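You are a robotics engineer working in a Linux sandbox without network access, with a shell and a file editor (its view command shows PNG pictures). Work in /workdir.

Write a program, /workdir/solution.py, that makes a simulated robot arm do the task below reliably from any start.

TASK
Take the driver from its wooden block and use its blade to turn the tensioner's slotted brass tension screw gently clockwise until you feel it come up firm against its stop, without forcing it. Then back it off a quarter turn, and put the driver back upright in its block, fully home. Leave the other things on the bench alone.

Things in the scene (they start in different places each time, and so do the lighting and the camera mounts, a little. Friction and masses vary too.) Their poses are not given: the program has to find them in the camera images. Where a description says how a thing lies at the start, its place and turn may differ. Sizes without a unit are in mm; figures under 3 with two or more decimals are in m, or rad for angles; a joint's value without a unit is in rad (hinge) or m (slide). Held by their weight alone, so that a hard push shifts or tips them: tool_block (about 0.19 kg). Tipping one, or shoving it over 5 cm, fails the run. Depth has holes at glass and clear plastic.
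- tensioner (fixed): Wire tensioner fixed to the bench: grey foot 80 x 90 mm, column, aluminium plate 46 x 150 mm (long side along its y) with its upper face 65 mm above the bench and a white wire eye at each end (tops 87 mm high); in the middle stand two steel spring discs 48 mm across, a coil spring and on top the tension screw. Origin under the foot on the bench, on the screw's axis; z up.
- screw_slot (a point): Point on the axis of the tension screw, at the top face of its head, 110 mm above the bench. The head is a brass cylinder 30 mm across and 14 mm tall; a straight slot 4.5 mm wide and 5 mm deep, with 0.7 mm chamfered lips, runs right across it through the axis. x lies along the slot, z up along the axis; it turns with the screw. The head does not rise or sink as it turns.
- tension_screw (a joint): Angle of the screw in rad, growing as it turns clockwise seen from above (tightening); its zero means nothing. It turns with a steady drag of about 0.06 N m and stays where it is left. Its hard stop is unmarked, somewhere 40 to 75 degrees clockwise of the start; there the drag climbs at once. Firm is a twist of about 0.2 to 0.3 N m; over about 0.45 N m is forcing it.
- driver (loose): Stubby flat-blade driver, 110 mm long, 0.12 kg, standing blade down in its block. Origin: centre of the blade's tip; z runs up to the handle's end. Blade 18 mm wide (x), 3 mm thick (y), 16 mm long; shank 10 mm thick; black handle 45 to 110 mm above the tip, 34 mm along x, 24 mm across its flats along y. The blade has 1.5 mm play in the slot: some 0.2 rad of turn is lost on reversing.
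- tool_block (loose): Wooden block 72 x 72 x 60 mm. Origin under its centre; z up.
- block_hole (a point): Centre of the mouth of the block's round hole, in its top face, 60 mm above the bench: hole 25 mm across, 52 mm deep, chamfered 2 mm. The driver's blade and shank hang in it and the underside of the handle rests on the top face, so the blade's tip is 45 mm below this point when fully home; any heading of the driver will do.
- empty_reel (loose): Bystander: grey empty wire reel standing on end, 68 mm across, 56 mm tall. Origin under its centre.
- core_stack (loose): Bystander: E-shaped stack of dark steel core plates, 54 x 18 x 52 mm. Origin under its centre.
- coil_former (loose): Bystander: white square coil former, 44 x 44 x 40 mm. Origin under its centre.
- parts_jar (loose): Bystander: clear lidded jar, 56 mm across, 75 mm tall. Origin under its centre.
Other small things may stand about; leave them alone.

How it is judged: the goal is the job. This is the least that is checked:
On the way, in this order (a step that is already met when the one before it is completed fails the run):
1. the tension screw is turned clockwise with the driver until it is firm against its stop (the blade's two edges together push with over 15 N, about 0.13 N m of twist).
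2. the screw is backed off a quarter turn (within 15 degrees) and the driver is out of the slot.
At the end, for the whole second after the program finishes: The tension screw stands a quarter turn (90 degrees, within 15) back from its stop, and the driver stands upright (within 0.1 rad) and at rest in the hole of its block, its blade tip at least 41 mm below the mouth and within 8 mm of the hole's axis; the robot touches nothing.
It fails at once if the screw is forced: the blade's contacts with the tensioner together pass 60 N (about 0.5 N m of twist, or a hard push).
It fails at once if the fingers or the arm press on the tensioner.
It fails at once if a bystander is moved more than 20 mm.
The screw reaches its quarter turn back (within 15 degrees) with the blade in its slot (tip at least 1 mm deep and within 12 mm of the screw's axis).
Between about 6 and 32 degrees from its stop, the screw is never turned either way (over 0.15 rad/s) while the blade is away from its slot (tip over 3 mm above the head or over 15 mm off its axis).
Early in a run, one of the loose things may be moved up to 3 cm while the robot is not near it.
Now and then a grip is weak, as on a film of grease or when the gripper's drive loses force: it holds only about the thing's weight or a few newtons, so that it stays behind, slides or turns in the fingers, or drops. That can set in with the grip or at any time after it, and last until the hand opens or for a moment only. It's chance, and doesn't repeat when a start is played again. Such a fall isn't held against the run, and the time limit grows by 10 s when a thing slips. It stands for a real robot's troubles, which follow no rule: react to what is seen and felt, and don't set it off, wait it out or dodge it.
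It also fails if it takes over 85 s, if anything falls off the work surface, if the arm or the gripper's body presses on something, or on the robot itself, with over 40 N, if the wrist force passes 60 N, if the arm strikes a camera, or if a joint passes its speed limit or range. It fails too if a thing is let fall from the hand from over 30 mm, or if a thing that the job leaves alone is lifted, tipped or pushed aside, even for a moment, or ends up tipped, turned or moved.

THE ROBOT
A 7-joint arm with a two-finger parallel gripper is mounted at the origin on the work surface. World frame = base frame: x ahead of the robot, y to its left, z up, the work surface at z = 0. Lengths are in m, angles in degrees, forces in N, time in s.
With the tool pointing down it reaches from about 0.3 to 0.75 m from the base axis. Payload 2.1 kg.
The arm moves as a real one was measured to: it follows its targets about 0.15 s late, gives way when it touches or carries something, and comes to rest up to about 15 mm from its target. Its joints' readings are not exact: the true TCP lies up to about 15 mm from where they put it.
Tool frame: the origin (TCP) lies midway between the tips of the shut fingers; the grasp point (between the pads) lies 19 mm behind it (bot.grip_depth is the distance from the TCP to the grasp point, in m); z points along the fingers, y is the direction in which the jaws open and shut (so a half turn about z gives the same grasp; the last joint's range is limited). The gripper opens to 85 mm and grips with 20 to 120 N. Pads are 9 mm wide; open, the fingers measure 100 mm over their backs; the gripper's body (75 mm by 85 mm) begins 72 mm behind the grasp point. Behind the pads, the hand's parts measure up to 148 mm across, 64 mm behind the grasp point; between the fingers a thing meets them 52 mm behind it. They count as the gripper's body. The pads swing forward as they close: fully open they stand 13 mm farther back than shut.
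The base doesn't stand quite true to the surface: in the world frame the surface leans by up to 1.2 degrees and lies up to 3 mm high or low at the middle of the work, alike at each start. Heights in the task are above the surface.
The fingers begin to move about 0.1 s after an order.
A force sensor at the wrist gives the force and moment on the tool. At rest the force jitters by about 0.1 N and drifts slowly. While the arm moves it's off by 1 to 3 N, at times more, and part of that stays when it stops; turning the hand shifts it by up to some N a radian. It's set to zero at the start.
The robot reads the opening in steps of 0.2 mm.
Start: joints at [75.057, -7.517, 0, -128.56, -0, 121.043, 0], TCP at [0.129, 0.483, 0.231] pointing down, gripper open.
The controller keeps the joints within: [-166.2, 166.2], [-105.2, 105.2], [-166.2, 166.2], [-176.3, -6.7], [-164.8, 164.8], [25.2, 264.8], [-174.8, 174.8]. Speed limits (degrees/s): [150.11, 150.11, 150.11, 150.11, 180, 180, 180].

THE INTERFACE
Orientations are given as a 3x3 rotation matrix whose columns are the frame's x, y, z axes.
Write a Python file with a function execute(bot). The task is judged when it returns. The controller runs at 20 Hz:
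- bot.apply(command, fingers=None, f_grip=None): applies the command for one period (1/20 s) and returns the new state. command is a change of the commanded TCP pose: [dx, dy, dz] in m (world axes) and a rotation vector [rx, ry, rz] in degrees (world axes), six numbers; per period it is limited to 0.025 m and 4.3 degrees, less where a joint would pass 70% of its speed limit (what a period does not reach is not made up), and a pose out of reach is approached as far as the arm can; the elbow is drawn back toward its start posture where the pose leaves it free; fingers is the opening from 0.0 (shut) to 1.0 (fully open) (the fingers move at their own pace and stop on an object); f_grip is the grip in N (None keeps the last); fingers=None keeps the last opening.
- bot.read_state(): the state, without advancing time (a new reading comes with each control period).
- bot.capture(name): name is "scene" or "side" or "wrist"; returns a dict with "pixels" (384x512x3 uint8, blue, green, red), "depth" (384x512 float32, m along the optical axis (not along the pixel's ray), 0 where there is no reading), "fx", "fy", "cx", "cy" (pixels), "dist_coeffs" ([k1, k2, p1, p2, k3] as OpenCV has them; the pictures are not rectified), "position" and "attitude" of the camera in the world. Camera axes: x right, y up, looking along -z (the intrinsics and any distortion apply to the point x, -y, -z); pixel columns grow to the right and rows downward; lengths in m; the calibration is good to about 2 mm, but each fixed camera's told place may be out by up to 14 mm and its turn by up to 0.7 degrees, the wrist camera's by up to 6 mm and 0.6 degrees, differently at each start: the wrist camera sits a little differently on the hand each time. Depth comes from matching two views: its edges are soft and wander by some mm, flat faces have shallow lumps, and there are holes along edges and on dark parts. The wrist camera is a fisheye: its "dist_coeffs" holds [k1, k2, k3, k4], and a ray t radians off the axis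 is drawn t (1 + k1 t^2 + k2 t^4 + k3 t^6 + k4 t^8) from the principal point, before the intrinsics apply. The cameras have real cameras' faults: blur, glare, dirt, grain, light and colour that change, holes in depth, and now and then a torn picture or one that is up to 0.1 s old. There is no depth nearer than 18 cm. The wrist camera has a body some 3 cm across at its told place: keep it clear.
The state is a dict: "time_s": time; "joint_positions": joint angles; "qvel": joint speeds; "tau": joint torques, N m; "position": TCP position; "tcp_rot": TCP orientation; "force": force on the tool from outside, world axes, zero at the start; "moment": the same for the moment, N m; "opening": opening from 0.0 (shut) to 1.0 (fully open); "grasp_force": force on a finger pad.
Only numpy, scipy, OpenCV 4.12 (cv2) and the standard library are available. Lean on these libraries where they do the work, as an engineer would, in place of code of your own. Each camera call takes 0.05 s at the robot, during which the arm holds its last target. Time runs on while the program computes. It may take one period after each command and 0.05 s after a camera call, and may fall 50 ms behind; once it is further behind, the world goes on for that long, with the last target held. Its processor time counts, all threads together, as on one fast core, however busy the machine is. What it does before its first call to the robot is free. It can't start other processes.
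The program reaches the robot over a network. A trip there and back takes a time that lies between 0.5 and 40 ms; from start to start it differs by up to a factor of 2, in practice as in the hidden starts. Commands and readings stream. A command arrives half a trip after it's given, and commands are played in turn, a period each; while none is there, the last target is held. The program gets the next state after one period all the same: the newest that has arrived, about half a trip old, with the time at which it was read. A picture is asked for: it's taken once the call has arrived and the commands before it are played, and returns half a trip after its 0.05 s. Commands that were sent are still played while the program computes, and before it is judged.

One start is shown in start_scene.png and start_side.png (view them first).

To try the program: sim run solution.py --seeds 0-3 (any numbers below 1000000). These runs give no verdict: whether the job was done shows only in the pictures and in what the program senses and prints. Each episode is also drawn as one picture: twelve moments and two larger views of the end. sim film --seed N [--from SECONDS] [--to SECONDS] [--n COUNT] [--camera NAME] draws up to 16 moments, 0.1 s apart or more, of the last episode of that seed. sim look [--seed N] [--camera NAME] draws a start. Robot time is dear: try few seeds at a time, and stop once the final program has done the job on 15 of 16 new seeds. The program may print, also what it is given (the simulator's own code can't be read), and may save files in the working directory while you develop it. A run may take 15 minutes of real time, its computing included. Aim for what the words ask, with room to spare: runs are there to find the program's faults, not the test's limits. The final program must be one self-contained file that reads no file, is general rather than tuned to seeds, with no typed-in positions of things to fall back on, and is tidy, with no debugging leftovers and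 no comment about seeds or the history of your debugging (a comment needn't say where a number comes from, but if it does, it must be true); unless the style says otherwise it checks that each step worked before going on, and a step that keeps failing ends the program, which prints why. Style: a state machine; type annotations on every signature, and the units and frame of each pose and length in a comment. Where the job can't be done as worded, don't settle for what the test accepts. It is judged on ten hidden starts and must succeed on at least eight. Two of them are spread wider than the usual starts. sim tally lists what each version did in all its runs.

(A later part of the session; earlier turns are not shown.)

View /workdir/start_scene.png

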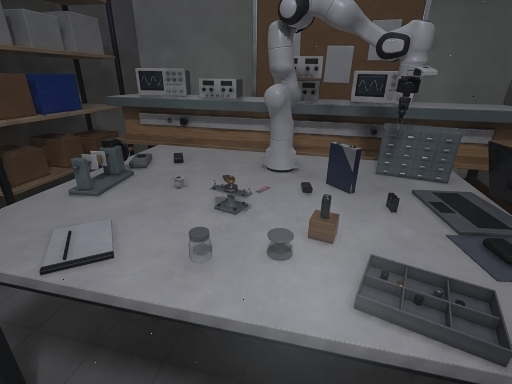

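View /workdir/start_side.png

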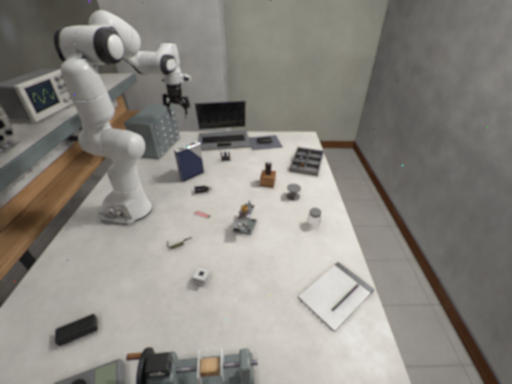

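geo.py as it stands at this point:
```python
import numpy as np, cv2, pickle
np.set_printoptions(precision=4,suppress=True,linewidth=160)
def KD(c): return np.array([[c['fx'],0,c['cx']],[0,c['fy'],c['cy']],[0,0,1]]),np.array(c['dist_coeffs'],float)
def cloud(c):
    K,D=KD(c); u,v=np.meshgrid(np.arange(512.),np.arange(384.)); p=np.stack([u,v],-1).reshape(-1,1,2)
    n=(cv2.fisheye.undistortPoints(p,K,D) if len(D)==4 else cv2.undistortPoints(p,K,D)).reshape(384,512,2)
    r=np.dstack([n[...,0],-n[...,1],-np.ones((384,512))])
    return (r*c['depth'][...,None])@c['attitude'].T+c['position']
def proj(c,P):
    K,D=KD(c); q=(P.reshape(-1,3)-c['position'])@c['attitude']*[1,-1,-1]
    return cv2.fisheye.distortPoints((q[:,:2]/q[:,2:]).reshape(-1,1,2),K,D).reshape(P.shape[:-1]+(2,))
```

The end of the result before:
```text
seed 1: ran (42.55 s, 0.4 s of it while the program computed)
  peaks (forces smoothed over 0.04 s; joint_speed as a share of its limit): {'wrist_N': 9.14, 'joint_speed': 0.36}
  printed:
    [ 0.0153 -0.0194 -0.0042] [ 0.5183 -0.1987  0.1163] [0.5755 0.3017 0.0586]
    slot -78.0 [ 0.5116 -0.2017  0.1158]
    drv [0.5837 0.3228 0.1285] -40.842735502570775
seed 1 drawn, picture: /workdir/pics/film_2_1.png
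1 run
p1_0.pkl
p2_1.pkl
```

```bash
cd /workdir; cat > v3.py <<'E'
from geo import *
from scipy.spatial.transform import Rotation as Rot
caps,log=pickle.load(open('data/p2_1.pkl','rb'))
w=[c for c in caps if c['name']=='wrist']
def crop(c,u,v,r=48):
    im=(255*(c['pixels'][v-r:v+r,u-r:u+r]/255.)**.6).astype('u1')
    im=cv2.resize(im,None,fx=5,fy=5,interpolation=cv2.INTER_CUBIC);cv2.putText(im,c['tag'],(5,20),0,.7,(0,255,0),2);return im
T=[crop(c,*((248,130) if 'top' in c['tag'] else (270,230))) for c in w[1:]]
T=T[:9]+T[13:]
while len(T)%4:T.append(T[0]*0)
cv2.imwrite('a.png',np.vstack([np.hstack(T[i:i+4]) for i in range(0,len(T),4)]))
for i,s in enumerate(log):
    if s['tag'] in('rampy','touch','slide','close','lift') and i%3==0:
        R=log[-1]['cR']; o=log[-1]['ref']
        print(s['tag'],'%.2f'%s['time_s'],np.round(R.T@(s['cmd']-o)*1000,1),np.round(R.T@(s['position']-o)*1000,2),np.round(R.T@s['force'],1),np.round(R.T@s['moment'],3),'%.1f %.1f'%(s['opening']*85,s['grasp_force']),np.round(Rot.from_matrix(R.T@s['tcp_rot']).as_rotvec(degrees=True),2))
E
python3 v3.py
```

View /workdir/a.png

View /workdir/pics/film_2_1.png

```text
close 14.29 [-505.8 -180.7  108.6] [-502.36 -179.24  109.39] [-2.5  3.  -0.5] [ 0.04  -0.067  0.053] 85.0 0.0 [  0.6   -1.05 -37.44]
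close 14.44 [-505.8 -180.7  108.6] [-502.62 -180.2   109.54] [-2.2  3.4  0.4] [ 0.05  -0.072  0.039] 74.1 0.0 [  0.65  -1.07 -37.43]
close 14.59 [-505.8 -180.7  108.6] [-502.76 -180.3   109.45] [-2.1  3.2 -0. ] [ 0.033 -0.068  0.031] 51.8 0.0 [  0.67  -1.09 -37.44]
close 14.74 [-505.8 -180.7  108.6] [-502.86 -180.24  109.45] [-2.   3.4 -0.3] [ 0.032 -0.061  0.028] 29.2 0.0 [  0.67  -1.12 -37.43]
close 14.89 [-505.8 -180.7  108.6] [-503.05 -180.95  109.03] [-1.8  2.9 -0.4] [ 0.071 -0.053  0.054] 22.6 77.0 [  0.74  -1.13 -37.42]
close 15.04 [-505.8 -180.7  108.6] [-502.98 -181.01  109.1 ] [-2.   2.9 -0.7] [ 0.064 -0.024  0.034] 22.6 77.0 [  0.73  -1.14 -37.41]
close 15.19 [-505.8 -180.7  108.6] [-503.04 -181.    109.09] [-2.   3.2 -0.6] [ 0.06  -0.01   0.046] 22.6 77.0 [  0.74  -1.16 -37.41]
close 15.34 [-505.8 -180.7  108.6] [-503.1  -180.98  109.08] [-1.9  3.  -0.6] [0.054 0.012 0.041] 22.6 77.1 [  0.73  -1.17 -37.41]
close 15.49 [-505.8 -180.7  108.6] [-503.   -181.02  109.11] [-1.8  3.1 -0.8] [0.066 0.029 0.038] 22.6 77.1 [  0.74  -1.19 -37.4 ]
lift 15.71 [-505.7 -180.7  105.7] [-503.06 -181.04  109.06] [-1.9  3.5 -0.6] [0.031 0.055 0.014] 22.6 77.0 [  0.74  -1.2  -37.4 ]
lift 15.86 [-505.6 -180.8   97.7] [-503.36 -181.28  108.75] [-2.1  3.8  1.4] [ 0.022 -0.035  0.052] 22.6 77.0 [  0.78  -1.22 -37.41]
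lift 16.01 [-505.5 -180.9   86. ] [-504.66 -184.05  105.  ] [-1.4  3.3  1.7] [ 0.031 -0.042  0.053] 22.6 77.0 [  1.03  -1.24 -37.43]
lift 16.16 [-505.2 -181.1   71.7] [-505.28 -186.57   95.36] [-3.   3.6  1.5] [-0.079 -0.045  0.042] 22.6 77.0 [  1.04  -1.25 -37.43]
lift 16.31 [-505.  -181.2   56.1] [-505.19 -187.07   80.19] [-2.9  3.   1.3] [-0.084 -0.019  0.033] 22.6 77.0 [  0.99  -1.28 -37.43]
lift 16.46 [-504.8 -181.4   40.6] [-505.01 -187.15   63.07] [-2.3  3.4  1.8] [ 0.037 -0.037  0.041] 22.6 76.9 [  1.04  -1.31 -37.43]
lift 16.61 [-504.6 -181.6   26.3] [-504.77 -187.25   46.88] [-1.6  2.9  1.5] [ 0.035 -0.038  0.041] 22.6 76.9 [  1.1   -1.35 -37.43]
lift 16.76 [-504.4 -181.7   14.6] [-504.59 -187.15   32.55] [-2.3  3.4  0.7] [ 0.039 -0.046  0.023] 22.6 76.9 [  1.08  -1.38 -37.44]
lift 16.91 [-504.3 -181.8    6.6] [-504.41 -187.07   20.55] [-1.8  2.8  1.1] [ 0.054 -0.045  0.052] 22.6 76.9 [  1.05  -1.4  -37.44]
lift 17.06 [-504.2 -181.8    3.6] [-504.23 -186.89   12.17] [-2.   3.5  1. ] [ 0.033 -0.046  0.042] 22.6 76.9 [  1.01  -1.41 -37.45]
lift 17.21 [-504.2 -181.8    3.6] [-504.08 -186.64    9.  ] [-2.5  3.3  0.9] [ 0.048 -0.038  0.048] 22.6 76.9 [  0.94  -1.42 -37.45]
lift 17.36 [-502.7 -178.7    1.7] [-504.04 -186.31    9.03] [-2.   3.   1.3] [ 0.041 -0.049  0.027] 22.6 76.9 [  0.88  -1.42 -37.45]
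lift 17.51 [-500.5 -174.2   -1.1] [-503.44 -184.6     9.13] [-2.1  2.9  1.9] [ 0.055 -0.043  0.047] 22.6 76.9 [  0.54  -1.43 -37.45]
lift 17.66 [-498.7 -170.9   -3.8] [-502.23 -181.25    6.53] [-2.3  3.4  1.6] [ 0.06  -0.044  0.053] 22.6 76.9 [  0.01  -1.44 -37.45]
lift 17.81 [-497.5 -169.    -4.8] [-501.05 -178.35    2.13] [-2.1  3.1  1. ] [ 0.054 -0.038  0.024] 22.6 76.9 [ -0.36  -1.45 -37.45]
lift 17.96 [-496.7 -168.2   -4.1] [-500.42 -176.82   -0.24] [-2.3  3.1  1.3] [ 0.065 -0.053  0.034] 22.6 76.9 [ -0.55  -1.46 -37.45]
rampy 25.43 [ 4.5 -4.1 -0.4] [-0.23  0.46  1.22] [-3.7  2.7  0.8] [ 0.073 -0.013  0.061] 22.6 77.1 [-0.54 -0.7  -0.08]
rampy 25.57 [ 4.5 -3.5 -0.4] [-0.09  0.55  1.22] [-3.6  2.7  0.9] [ 0.069 -0.026  0.081] 22.6 77.1 [-0.54 -0.71 -0.07]
rampy 25.73 [ 4.5 -2.9 -0.4] [0.17 0.75 1.26] [-3.5  2.5  0.9] [ 0.069 -0.016  0.066] 22.6 77.1 [-0.54 -0.71 -0.03]
rampy 25.88 [ 4.5 -2.3 -0.4] [0.47 0.91 1.24] [-3.7  2.3  0.8] [ 0.084 -0.015  0.06 ] 22.6 77.1 [-0.54 -0.71  0.01]
rampy 26.02 [ 4.5 -1.7 -0.4] [0.67 1.07 1.25] [-3.6  2.6  1. ] [ 0.074 -0.023  0.055] 22.6 77.1 [-0.54 -0.71  0.03]
rampy 26.18 [ 4.5 -1.1 -0.4] [0.98 1.28 1.3 ] [-3.5  2.6  1.1] [ 0.063 -0.02   0.069] 22.6 77.1 [-0.54 -0.72  0.07]
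rampy 26.32 [ 4.5 -0.5 -0.4] [1.22 1.42 1.27] [-3.6  2.3  1. ] [ 0.06  -0.027  0.044] 22.6 77.1 [-0.54 -0.71  0.1 ]
rampy 26.48 [ 4.5 -0.5 -0.4] [1.42 1.6  1.29] [-3.8  2.5  1. ] [ 0.067 -0.04   0.052] 22.6 77.1 [-0.55 -0.72  0.13]
rampy 26.62 [ 4.5 -0.5 -0.4] [1.55 1.63 1.28] [-3.6  2.7  1. ] [ 0.057 -0.022  0.065] 22.6 77.1 [-0.54 -0.72  0.15]
rampy 26.84 [ 4.5 -0.7 -0.4] [1.44 1.59 1.3 ] [-3.5  2.7  1. ] [ 0.047 -0.026  0.062] 22.6 77.1 [-0.54 -0.72  0.13]
rampy 26.99 [ 4.5 -1.3 -0.4] [1.43 1.58 1.28] [-3.6  2.5  0.9] [ 0.057 -0.014  0.063] 22.6 77.1 [-0.54 -0.72  0.13]
rampy 27.14 [ 4.5 -1.9 -0.4] [1.13 1.34 1.25] [-3.5  2.7  1.1] [ 0.067 -0.02   0.05 ] 22.6 77.1 [-0.53 -0.72  0.09]
rampy 27.29 [ 4.5 -2.5 -0.4] [0.83 1.17 1.26] [-3.5  2.5  1.1] [ 0.067 -0.01   0.049] 22.6 77.1 [-0.53 -0.73  0.06]
rampy 27.44 [ 4.5 -3.1 -0.4] [0.56 0.97 1.25] [-3.7  2.7  1. ] [ 0.055 -0.016  0.064] 22.6 77.1 [-0.53 -0.72  0.02]
rampy 27.59 [ 4.5 -3.7 -0.4] [0.29 0.85 1.27] [-3.4  2.6  1.1] [ 0.07  -0.016  0.066] 22.6 77.1 [-0.53 -0.73 -0.01]
rampy 27.74 [ 4.5 -4.3 -0.4] [0.05 0.61 1.21] [-3.3  2.8  0.8] [ 0.052 -0.008  0.051] 22.6 77.1 [-0.52 -0.73 -0.04]
rampy 27.89 [ 4.5 -4.5 -0.4] [-0.25  0.48  1.26] [-3.5  2.7  0.9] [ 0.055 -0.047  0.052] 22.6 77.1 [-0.53 -0.73 -0.07]
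rampy 28.04 [ 4.5 -4.5 -0.4] [-0.34  0.4   1.24] [-3.5  2.6  1. ] [ 0.063 -0.016  0.059] 22.6 77.1 [-0.52 -0.73 -0.09]
rampy 28.19 [ 4.5 -4.5 -0.4] [-0.3   0.44  1.27] [-3.6  2.6  0.9] [ 0.071 -0.037  0.061] 22.6 77.1 [-0.53 -0.74 -0.08]
rampy 28.41 [ 4.5 -5.1 -0.4] [-0.3   0.42  1.25] [-3.4  2.5  1.1] [ 0.044 -0.002  0.074] 22.6 77.1 [-0.52 -0.73 -0.08]
rampy 28.56 [ 4.5 -5.7 -0.4] [-0.5   0.18  1.22] [-3.2  2.6  1. ] [ 0.054 -0.016  0.077] 22.6 77.1 [-0.5  -0.73 -0.11]
rampy 28.71 [ 4.5 -6.3 -0.3] [-0.68 -0.14  1.16] [-3.4  2.7  1.2] [ 0.057 -0.025  0.054] 22.6 77.1 [-0.48 -0.71 -0.15]
rampy 28.86 [ 4.5 -6.9 -0.3] [-0.9  -0.49  1.07] [-3.3  2.6  0.9] [ 0.066 -0.02   0.05 ] 22.6 77.1 [-0.44 -0.7  -0.18]
rampy 29.01 [ 4.5 -7.5 -0.3] [-1.03 -0.81  1.09] [-3.6  2.5  1. ] [ 0.067 -0.015  0.055] 22.6 77.1 [-0.42 -0.68 -0.22]
rampy 29.16 [ 4.5 -8.1 -0.3] [-1.05 -1.32  1.1 ] [-3.6  2.6  1.2] [ 0.052 -0.012  0.068] 22.6 77.1 [-0.41 -0.67 -0.25]
rampy 29.31 [ 4.5 -8.5 -0.3] [-1.03 -2.    1.11] [-3.3  2.9  0.9] [ 0.042 -0.013  0.071] 22.6 77.1 [-0.39 -0.66 -0.28]
rampy 29.46 [ 4.5 -8.5 -0.3] [-0.96 -2.53  1.22] [-3.4  2.6  0.9] [ 0.061 -0.02   0.056] 22.6 77.1 [-0.39 -0.66 -0.3 ]
rampy 29.61 [ 4.5 -8.5 -0.3] [-0.85 -2.64  1.27] [-3.3  2.6  0.8] [ 0.046 -0.009  0.068] 22.6 77.1 [-0.39 -0.66 -0.3 ]
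rampy 29.82 [ 4.5 -8.1 -0.3] [-0.82 -2.65  1.25] [-3.3  2.6  1. ] [ 0.063 -0.029  0.049] 22.6 77.1 [-0.39 -0.66 -0.3 ]
rampy 29.98 [ 4.5 -7.5 -0.3] [-0.73 -2.61  1.25] [-3.6  2.7  1. ] [ 0.064 -0.02   0.06 ] 22.6 77.1 [-0.39 -0.66 -0.29]
rampy 30.12 [ 4.5 -6.9 -0.3] [-0.38 -2.4   1.23] [-3.5  2.6  0.9] [ 0.054 -0.011  0.063] 22.6 77.1 [-0.38 -0.66 -0.25]
rampy 30.27 [ 4.5 -6.3 -0.3] [-0.09 -2.23  1.22] [-3.4  2.7  1. ] [ 0.053 -0.01   0.061] 22.6 77.1 [-0.39 -0.65 -0.21]
rampy 30.43 [ 4.5 -5.7 -0.4] [ 0.1  -2.06  1.29] [-3.3  2.4  1.1] [ 0.054 -0.029  0.059] 22.6 77.1 [-0.39 -0.66 -0.18]
rampy 30.57 [ 4.5 -5.1 -0.4] [ 0.37 -1.86  1.3 ] [-3.4  2.4  1.1] [ 0.049 -0.02   0.06 ] 22.6 77.1 [-0.39 -0.66 -0.15]
rampy 30.73 [ 4.5 -4.5 -0.4] [ 0.68 -1.71  1.27] [-3.6  2.7  1. ] [ 0.062 -0.038  0.06 ] 22.6 77.1 [-0.39 -0.65 -0.12]
rampy 30.88 [ 4.5 -4.5 -0.4] [ 0.89 -1.54  1.32] [-3.6  2.7  1. ] [ 0.061 -0.021  0.052] 22.6 77.1 [-0.39 -0.66 -0.08]
rampy 31.02 [ 4.5 -4.5 -0.4] [ 0.96 -1.49  1.31] [-3.6  2.8  1.2] [ 0.062 -0.017  0.067] 22.6 77.1 [-0.39 -0.66 -0.08]
touch 31.23 [ 4.5 -4.5  0.1] [ 0.88 -1.54  1.3 ] [-3.5  2.7  1.1] [ 0.067 -0.024  0.072] 22.6 77.1 [-0.4  -0.66 -0.09]
touch 31.38 [ 4.5 -4.5  1.6] [ 0.87 -1.54  1.33] [-3.3  2.6  1. ] [ 0.049 -0.028  0.055] 22.6 77.1 [-0.4  -0.66 -0.09]
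touch 31.53 [ 4.5 -4.4  3.1] [ 0.85 -1.43  1.72] [-3.7  2.5  1. ] [ 0.056 -0.008  0.055] 22.6 77.1 [-0.43 -0.68 -0.08]
touch 31.68 [ 4.4 -4.4  4.6] [ 0.67 -1.06  3.19] [-3.3  2.7  1.2] [ 0.053 -0.006  0.068] 22.6 77.1 [-0.56 -0.76 -0.08]
touch 31.83 [ 4.4 -4.4  6.1] [ 0.52 -0.88  4.82] [-3.7  2.7  0.7] [ 0.06  -0.013  0.039] 22.6 77.1 [-0.67 -0.83 -0.08]
touch 31.98 [ 4.4 -4.4  7.6] [ 0.66 -1.07  6.21] [-3.6  2.6  1.1] [ 0.077 -0.025  0.065] 22.6 77.1 [-0.71 -0.85 -0.08]
touch 32.13 [ 4.4 -4.4  9.1] [ 0.79 -1.27  7.55] [-3.3  2.7  0.9] [ 0.064 -0.005  0.063] 22.6 77.1 [-0.73 -0.86 -0.08]
touch 32.28 [ 4.4 -4.4 10.6] [ 0.9  -1.35  9.02] [-3.4  2.7  0.9] [ 0.056 -0.016  0.05 ] 22.6 77.1 [-0.75 -0.87 -0.07]
touch 32.43 [ 4.3 -4.3 12.1] [ 0.83 -1.35 10.62] [-3.9  2.8  1.1] [ 0.071 -0.008  0.071] 22.6 77.1 [-0.76 -0.88 -0.07]
touch 32.58 [ 4.3 -4.3 13.6] [ 0.83 -1.31 12.1 ] [-3.4  2.8  0.8] [ 0.071 -0.013  0.06 ] 22.6 77.1 [-0.76 -0.88 -0.07]
touch 32.73 [ 4.3 -4.3 15.1] [ 0.74 -1.3  13.59] [-3.1  2.8  0.7] [0.066 0.009 0.056] 22.6 77.1 [-0.76 -0.88 -0.08]
touch 32.95 [ 4.3 -4.3 16.6] [ 0.8  -1.32 15.4 ] [-3.6  2.8  0.5] [ 0.069 -0.008  0.062] 22.6 77.1 [-0.75 -0.87 -0.08]
touch 33.10 [ 4.2 -4.3 18.1] [ 0.8  -1.32 16.44] [-3.4  2.9  0.7] [ 0.083 -0.013  0.052] 22.6 77.1 [-0.75 -0.87 -0.08]
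touch 33.25 [ 4.2 -4.3 19.6] [ 0.67 -1.19 18.04] [-3.1  2.6  0.4] [0.067 0.001 0.045] 22.6 77.1 [-0.76 -0.88 -0.08]
touch 33.40 [ 4.2 -4.2 21.1] [ 0.7  -1.21 19.59] [-3.4  3.   1.1] [0.067 0.001 0.057] 22.6 77.1 [-0.76 -0.87 -0.07]
touch 33.55 [ 4.2 -4.2 22.6] [ 0.7  -1.21 21.09] [-4.   2.8  0.9] [ 0.067 -0.009  0.054] 22.6 77.1 [-0.76 -0.88 -0.07]
touch 33.70 [ 4.2 -4.2 24.1] [ 0.67 -1.2  22.57] [-3.9  2.6  0.6] [ 0.068 -0.014  0.065] 22.6 77.1 [-0.76 -0.87 -0.08]
touch 33.85 [ 4.1 -4.2 25.6] [ 0.66 -1.18 24.05] [-3.3  2.2  0.7] [ 0.07  -0.006  0.058] 22.6 77.1 [-0.76 -0.87 -0.07]
touch 34.00 [ 4.1 -4.2 27.1] [ 0.66 -1.16 25.56] [-3.   2.7  0.7] [ 0.064 -0.012  0.063] 22.6 77.1 [-0.76 -0.87 -0.07]
touch 34.15 [ 4.1 -4.2 28.6] [ 0.63 -1.16 27.06] [-3.4  2.7  1. ] [ 0.065 -0.003  0.076] 22.6 77.1 [-0.75 -0.87 -0.07]
touch 34.30 [ 4.1 -4.1 30.1] [ 0.69 -1.2  28.31] [-3.4  3.1 -1. ] [-0.031 -0.089  0.061] 22.6 77.4 [-0.75 -0.87 -0.06]
touch 34.45 [ 4.  -4.1 31.6] [ 0.78 -1.32 28.3 ] [-3.6  3.  -1.6] [-0.075 -0.097  0.053] 22.6 77.4 [-0.72 -0.85 -0.07]
touch 34.60 [ 4.  -4.1 33.1] [ 0.81 -1.36 28.42] [-3.6  3.1 -3.1] [-0.144 -0.174  0.055] 22.6 77.6 [-0.69 -0.84 -0.07]
touch 34.75 [ 4.  -4.1 34.6] [ 0.84 -1.36 28.57] [-3.7  3.5 -4.6] [-0.248 -0.251  0.046] 22.6 77.6 [-0.68 -0.83 -0.06]
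touch 34.90 [ 4.  -4.1 35.1] [ 0.87 -1.36 28.69] [-3.7  3.5 -5.9] [-0.324 -0.309  0.035] 22.6 77.7 [-0.66 -0.81 -0.06]
touch 35.05 [ 4.  -4.1 35.1] [ 0.91 -1.44 28.68] [-3.7  3.8 -6.3] [-0.328 -0.322  0.041] 22.6 77.8 [-0.65 -0.8  -0.06]
touch 35.20 [ 4.  -4.1 35.1] [ 0.93 -1.47 28.69] [-3.8  3.6 -6.6] [-0.325 -0.347  0.034] 22.6 77.8 [-0.64 -0.8  -0.05]
touch 35.35 [ 4.  -4.1 35.1] [ 0.96 -1.46 28.67] [-3.8  3.5 -6.5] [-0.348 -0.324  0.032] 22.6 77.8 [-0.64 -0.8  -0.06]
touch 35.50 [ 4.  -4.1 35.1] [ 0.93 -1.51 28.69] [-3.7  3.7 -6.6] [-0.322 -0.323  0.038] 22.6 77.8 [-0.63 -0.8  -0.06]
touch 35.65 [ 4.  -4.1 35.1] [ 0.97 -1.48 28.69] [-3.7  3.9 -6.5] [-0.353 -0.328  0.05 ] 22.6 77.8 [-0.64 -0.8  -0.06]
touch 35.80 [ 4.  -4.1 35.1] [ 0.92 -1.52 28.67] [-4.   3.8 -6.6] [-0.329 -0.348  0.034] 22.6 77.8 [-0.63 -0.8  -0.06]
slide 36.02 [ 4.  -3.2 35.1] [ 0.94 -1.48 28.68] [-3.9  3.6 -6.5] [-0.311 -0.351  0.031] 22.6 77.8 [-0.64 -0.8  -0.06]
slide 36.17 [ 4.  -2.3 35.1] [ 1.01 -1.42 28.71] [-4.3  3.4 -6.6] [-0.208 -0.435  0.068] 22.6 78.0 [-0.64 -0.8  -0.05]
slide 36.32 [ 4.  -1.4 35.1] [ 1.12 -1.41 28.71] [-4.3  3.1 -7. ] [-0.146 -0.524  0.062] 22.6 78.1 [-0.62 -0.79 -0.04]
slide 36.47 [ 4.  -0.5 35.1] [ 1.19 -1.35 28.78] [-4.5  3.1 -7.6] [-0.059 -0.609  0.059] 22.6 78.0 [-0.62 -0.79 -0.03]
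slide 36.62 [ 4.   0.4 35.1] [ 1.41 -1.3  28.84] [-4.7  2.9 -7.9] [-0.006 -0.668  0.069] 22.6 78.0 [-0.6  -0.78 -0.01]
slide 36.77 [ 4.   1.3 35.1] [ 1.73 -1.23 28.87] [-4.8  2.2 -8.4] [ 0.058 -0.714  0.085] 22.6 78.0 [-0.58 -0.77  0.03]
slide 36.92 [ 4.   2.2 35.1] [ 2.14 -1.1  28.9 ] [-4.6  2.7 -8.4] [ 0.149 -0.682  0.074] 22.6 78.0 [-0.55 -0.74  0.07]
slide 37.07 [ 4.   3.1 35.1] [ 2.35 -0.92 28.91] [-4.5  2.1 -8.3] [ 0.194 -0.542  0.089] 22.6 77.7 [-0.49 -0.7   0.1 ]
slide 37.28 [ 4.   2.8 35.1] [ 2.83 -0.4  29.09] [-4.4  2.  -7.8] [ 0.367 -0.534  0.103] 22.6 77.9 [-0.38 -0.64  0.17]
slide 37.43 [ 4.   1.9 35.1] [ 2.81 -0.4  29.11] [-4.2  2.1 -7.7] [ 0.232 -0.448  0.078] 22.6 77.7 [-0.36 -0.62  0.17]
slide 37.58 [ 4.   1.  35.1] [ 2.78 -0.44 29.1 ] [-4.   2.2 -8. ] [ 0.109 -0.38   0.07 ] 22.6 77.6 [-0.35 -0.62  0.17]
slide 37.73 [ 4.   0.1 35.1] [ 2.71 -0.54 29.07] [-3.9  2.6 -8.2] [ 0.022 -0.321  0.056] 22.6 77.8 [-0.35 -0.62  0.15]
slide 37.88 [ 4.  -0.8 35.1] [ 2.62 -0.58 29.1 ] [-3.4  2.8 -8.5] [-0.097 -0.252  0.056] 22.6 77.9 [-0.35 -0.62  0.14]
slide 38.03 [ 4.  -1.7 35.1] [ 2.55 -0.68 29.08] [-3.1  3.3 -8.6] [-0.238 -0.179  0.051] 22.6 77.9 [-0.34 -0.62  0.13]
slide 38.18 [ 4.  -2.6 35.1] [ 2.5  -0.73 29.08] [-3.3  3.3 -8.5] [-0.314 -0.147  0.039] 22.6 78.0 [-0.34 -0.61  0.12]
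slide 38.33 [ 4.  -3.5 35.1] [ 2.43 -0.79 29.08] [-3.2  3.8 -9.1] [-0.412 -0.098  0.045] 22.6 78.0 [-0.35 -0.59  0.08]
slide 38.55 [ 4.  -4.4 35.1] [ 2.36 -0.91 29.04] [-3.1  4.  -9.2] [-0.538 -0.068  0.035] 22.6 78.1 [-0.36 -0.55  0.01]
slide 38.70 [ 4.  -5.3 35.2] [ 2.33 -0.99 29.02] [-2.9  4.2 -9.3] [-0.555 -0.052  0.009] 22.6 78.0 [-0.37 -0.53 -0.02]
slide 38.85 [ 4.  -6.2 35.2] [ 2.22 -1.3  28.84] [-2.6  3.9 -8.8] [-0.555 -0.007  0.039] 22.6 78.0 [-0.35 -0.51 -0.07]
slide 39.00 [ 4.  -7.1 35.2] [ 2.1 -1.7 28.6] [-3.   4.  -8.4] [-0.476  0.024  0.024] 22.6 78.0 [-0.33 -0.48 -0.11]
slide 39.15 [ 4.  -8.  35.2] [ 1.88 -2.28 28.39] [-2.7  4.  -7.8] [-0.429  0.038  0.033] 22.6 77.9 [-0.28 -0.45 -0.16]
slide 39.30 [ 4.  -8.9 35.2] [ 1.75 -2.67 28.27] [-2.8  4.2 -7.6] [-0.457  0.103  0.039] 22.6 77.8 [-0.24 -0.43 -0.2 ]
slide 39.45 [ 3.9 -9.8 35.2] [ 1.55 -3.04 28.22] [-3.   3.9 -6.4] [-0.331  0.107  0.04 ] 22.6 77.8 [-0.2  -0.41 -0.24]
slide 39.60 [  3.9 -10.7  35.2] [ 1.17 -3.77 28.19] [-2.5  3.8 -6.5] [-0.329  0.059  0.04 ] 22.6 77.9 [-0.15 -0.38 -0.31]
slide 39.75 [  3.9 -11.6  35.2] [ 1.08 -4.52 28.18] [-3.   3.9 -6.8] [-0.379 -0.005  0.028] 22.6 78.1 [-0.13 -0.37 -0.36]
slide 39.97 [  3.9 -10.7  35.2] [ 1.04 -5.62 28.2 ] [-3.2  3.8 -6.9] [-0.395 -0.108  0.043] 22.6 78.1 [-0.1  -0.36 -0.43]
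slide 40.12 [ 3.9 -9.8 35.2] [ 1.08 -5.66 28.18] [-3.2  4.2 -7.2] [-0.412 -0.097  0.019] 22.6 78.0 [-0.1  -0.36 -0.42]
slide 40.27 [ 4.  -8.9 35.2] [ 1.05 -5.66 28.2 ] [-3.1  4.  -6.9] [-0.432 -0.1    0.046] 22.6 78.0 [-0.1  -0.36 -0.42]
slide 40.42 [ 4.  -8.  35.2] [ 1.08 -5.63 28.22] [-3.4  3.9 -6.9] [-0.34  -0.174  0.055] 22.6 78.2 [-0.1  -0.36 -0.42]
slide 40.57 [ 4.  -7.1 35.2] [ 1.16 -5.6  28.16] [-3.7  3.6 -6.9] [-0.24  -0.266  0.031] 22.6 78.1 [-0.1  -0.36 -0.41]
slide 40.72 [ 4.  -6.2 35.2] [ 1.2  -5.55 28.2 ] [-3.9  3.  -6.7] [-0.138 -0.335  0.047] 22.6 77.9 [-0.1  -0.36 -0.41]
slide 40.87 [ 4.  -5.3 35.2] [ 1.25 -5.55 28.19] [-3.9  3.  -6.6] [-0.025 -0.42   0.044] 22.6 77.9 [-0.1  -0.36 -0.4 ]
slide 41.02 [ 4.  -4.4 35.1] [ 1.3  -5.51 28.2 ] [-4.6  2.8 -6.5] [ 0.051 -0.504  0.09 ] 22.6 77.8 [-0.1  -0.36 -0.4 ]
```

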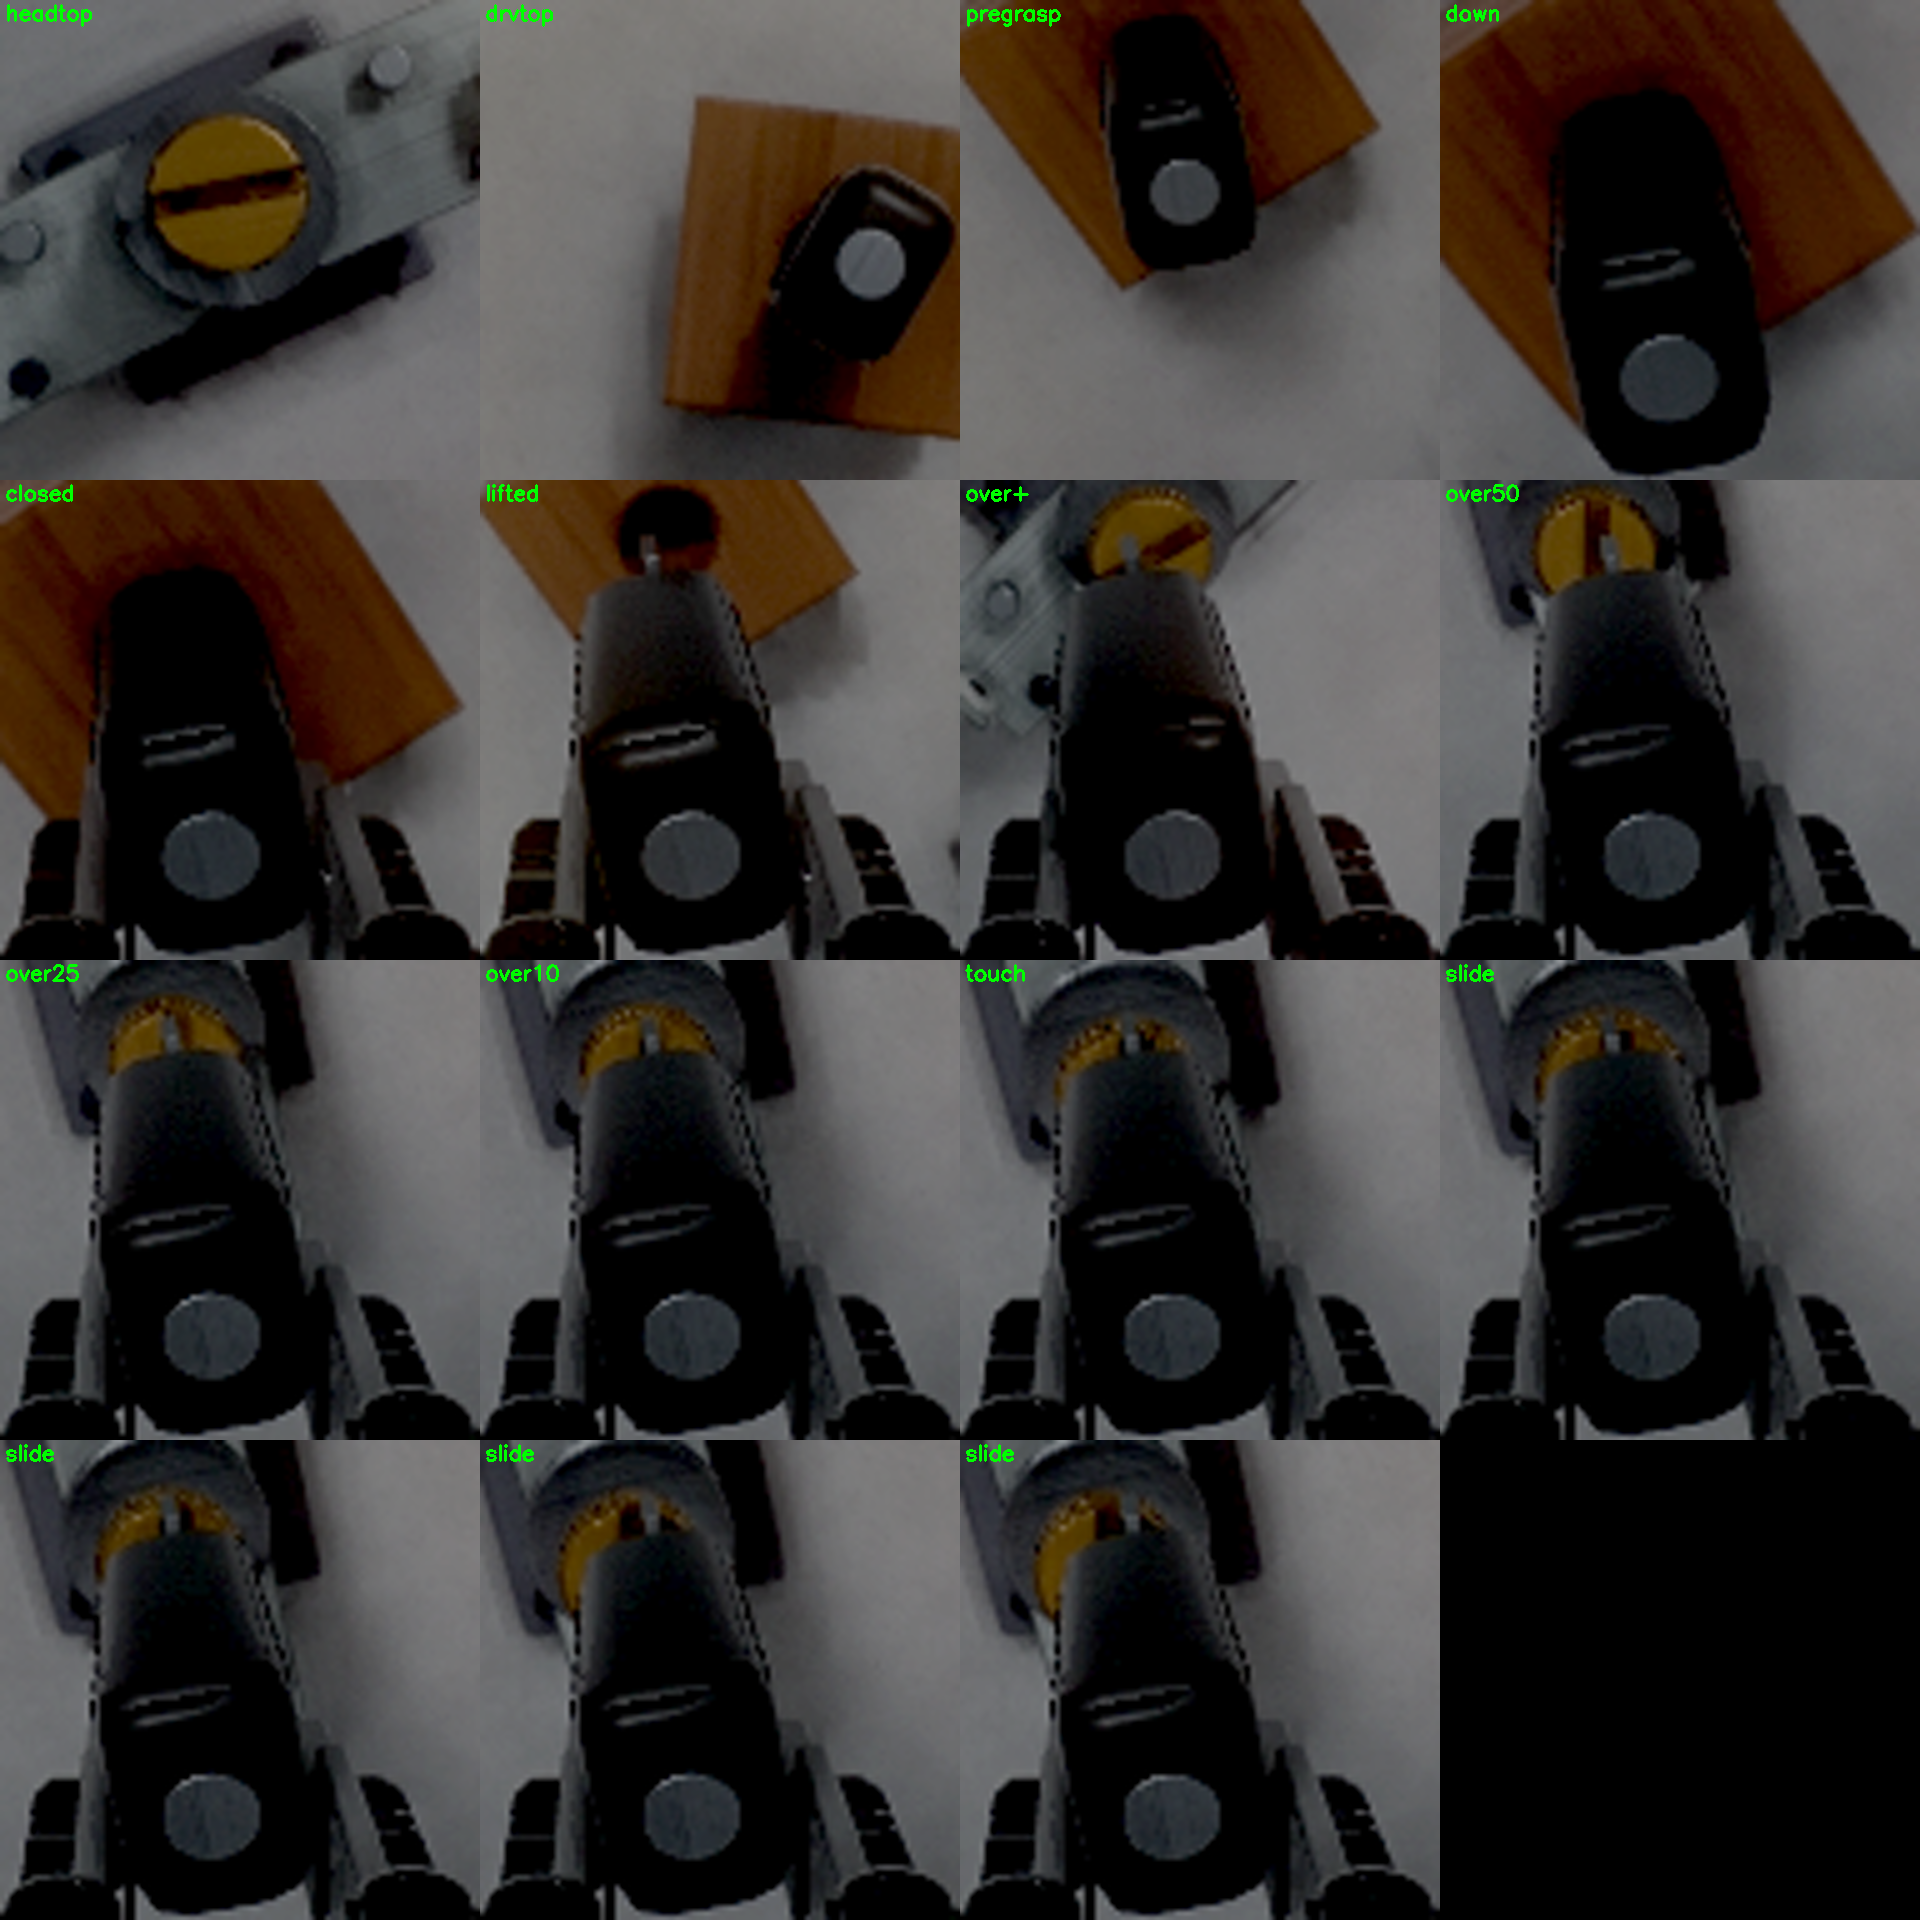

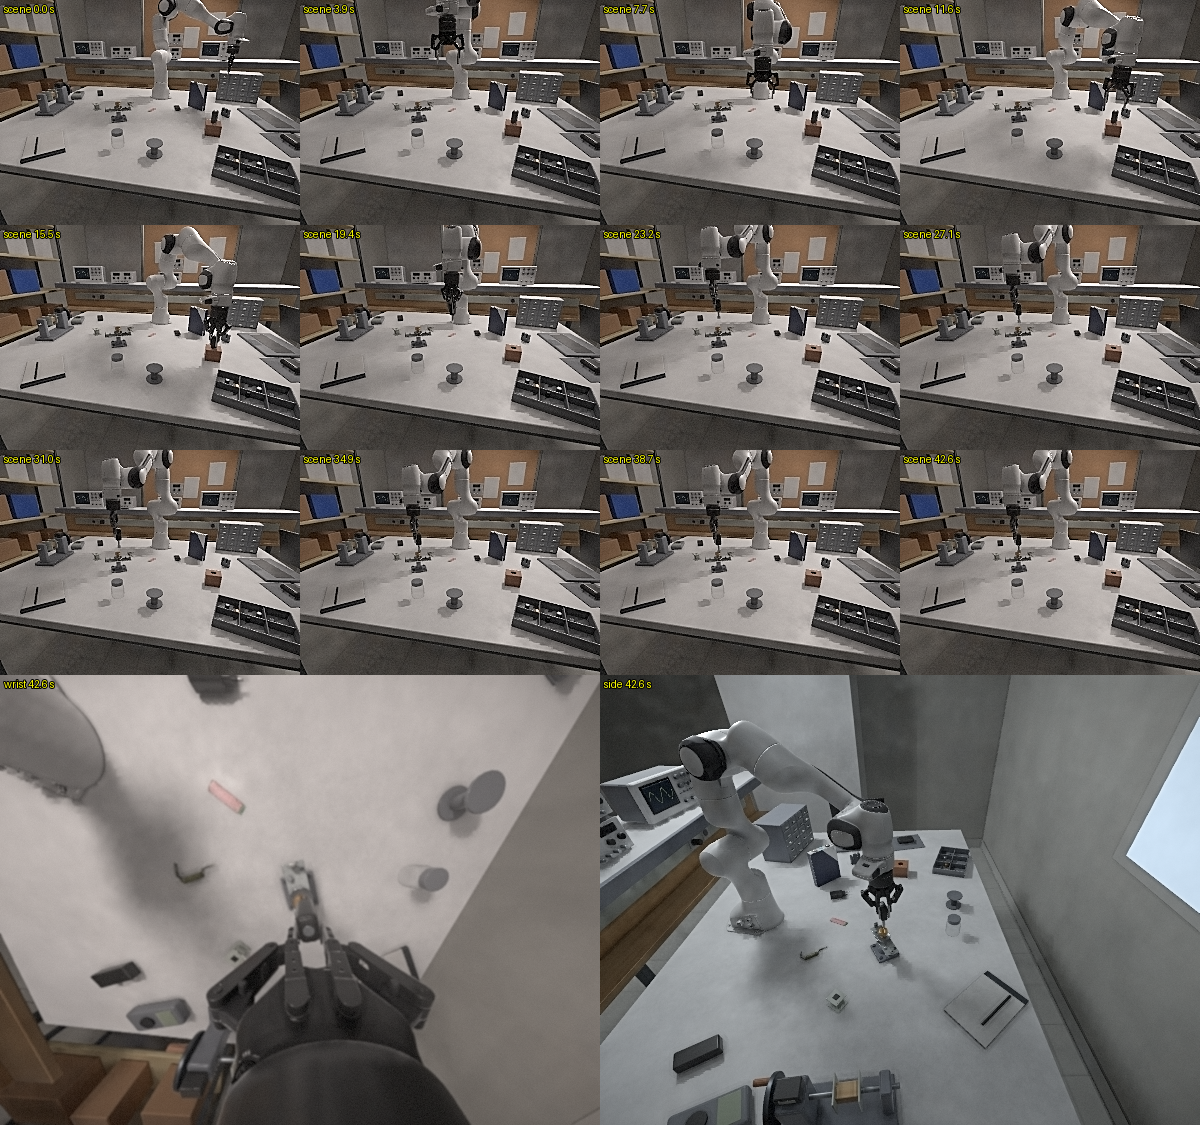

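```bash
cd /workdir; cat > v4.py <<'E'
from geo import *
caps,log=pickle.load(open('data/p2_1.pkl','rb'))
w=[c for c in caps if c['name']=='wrist']
def rect(c,o,R,half=.03,res=.000125):
    a=np.arange(-half,half,res);X,Y=np.meshgrid(a,a);P=o+X[...,None]*R[:,0]-Y[...,None]*R[:,1]
    uv=proj(c,P).astype('f4');im=cv2.remap(c['pixels'],uv[...,0],uv[...,1],cv2.INTER_CUBIC)
    im=np.clip(255*(im/120.)**.6,0,255).astype('u1')
    for k in range(0,480,40): 
        for j in range(0,480,40): cv2.circle(im,(k,j),2 if (k,j)==(240,240) else 1,(0,255,0),-1)
    cv2.putText(im,c['tag'],(5,20),0,.7,(0,255,0),2);return im
T=[]
for c in w:
    s=c['state'];R=s['tcp_rot'];Rw=R*[1,-1,-1]
    if c['tag']=='survey':print(R.T@(c['position']-s['position']),R.T@c['attitude'])
    if c['tag'] in('drvtop','pregrasp','down'):T.append(rect(c,np.array([0.5837,0.3228,0.1285]),Rw))
    if c['tag'] in('lifted',):T.append(rect(c,s['position']-R[:,2]*.045,Rw))
    if c['tag'] in('headtop','over+','over50','over25','ramp','over10','touch','slide'):T.append(rect(c,np.array([0.5116,-0.2017,0.1158]),np.eye(3)))
T=T[:16]
cv2.imwrite('a.png',np.vstack([np.hstack(T[i:i+4]) for i in range(0,len(T),4)]))
E
python3 v4.py
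```

View /workdir/a.png

```text
[-0.0819  0.0163 -0.1698] [[-0.0005 -0.9566 -0.2913]
 [-1.      0.0008 -0.0009]
 [ 0.0011  0.2913 -0.9566]]
```

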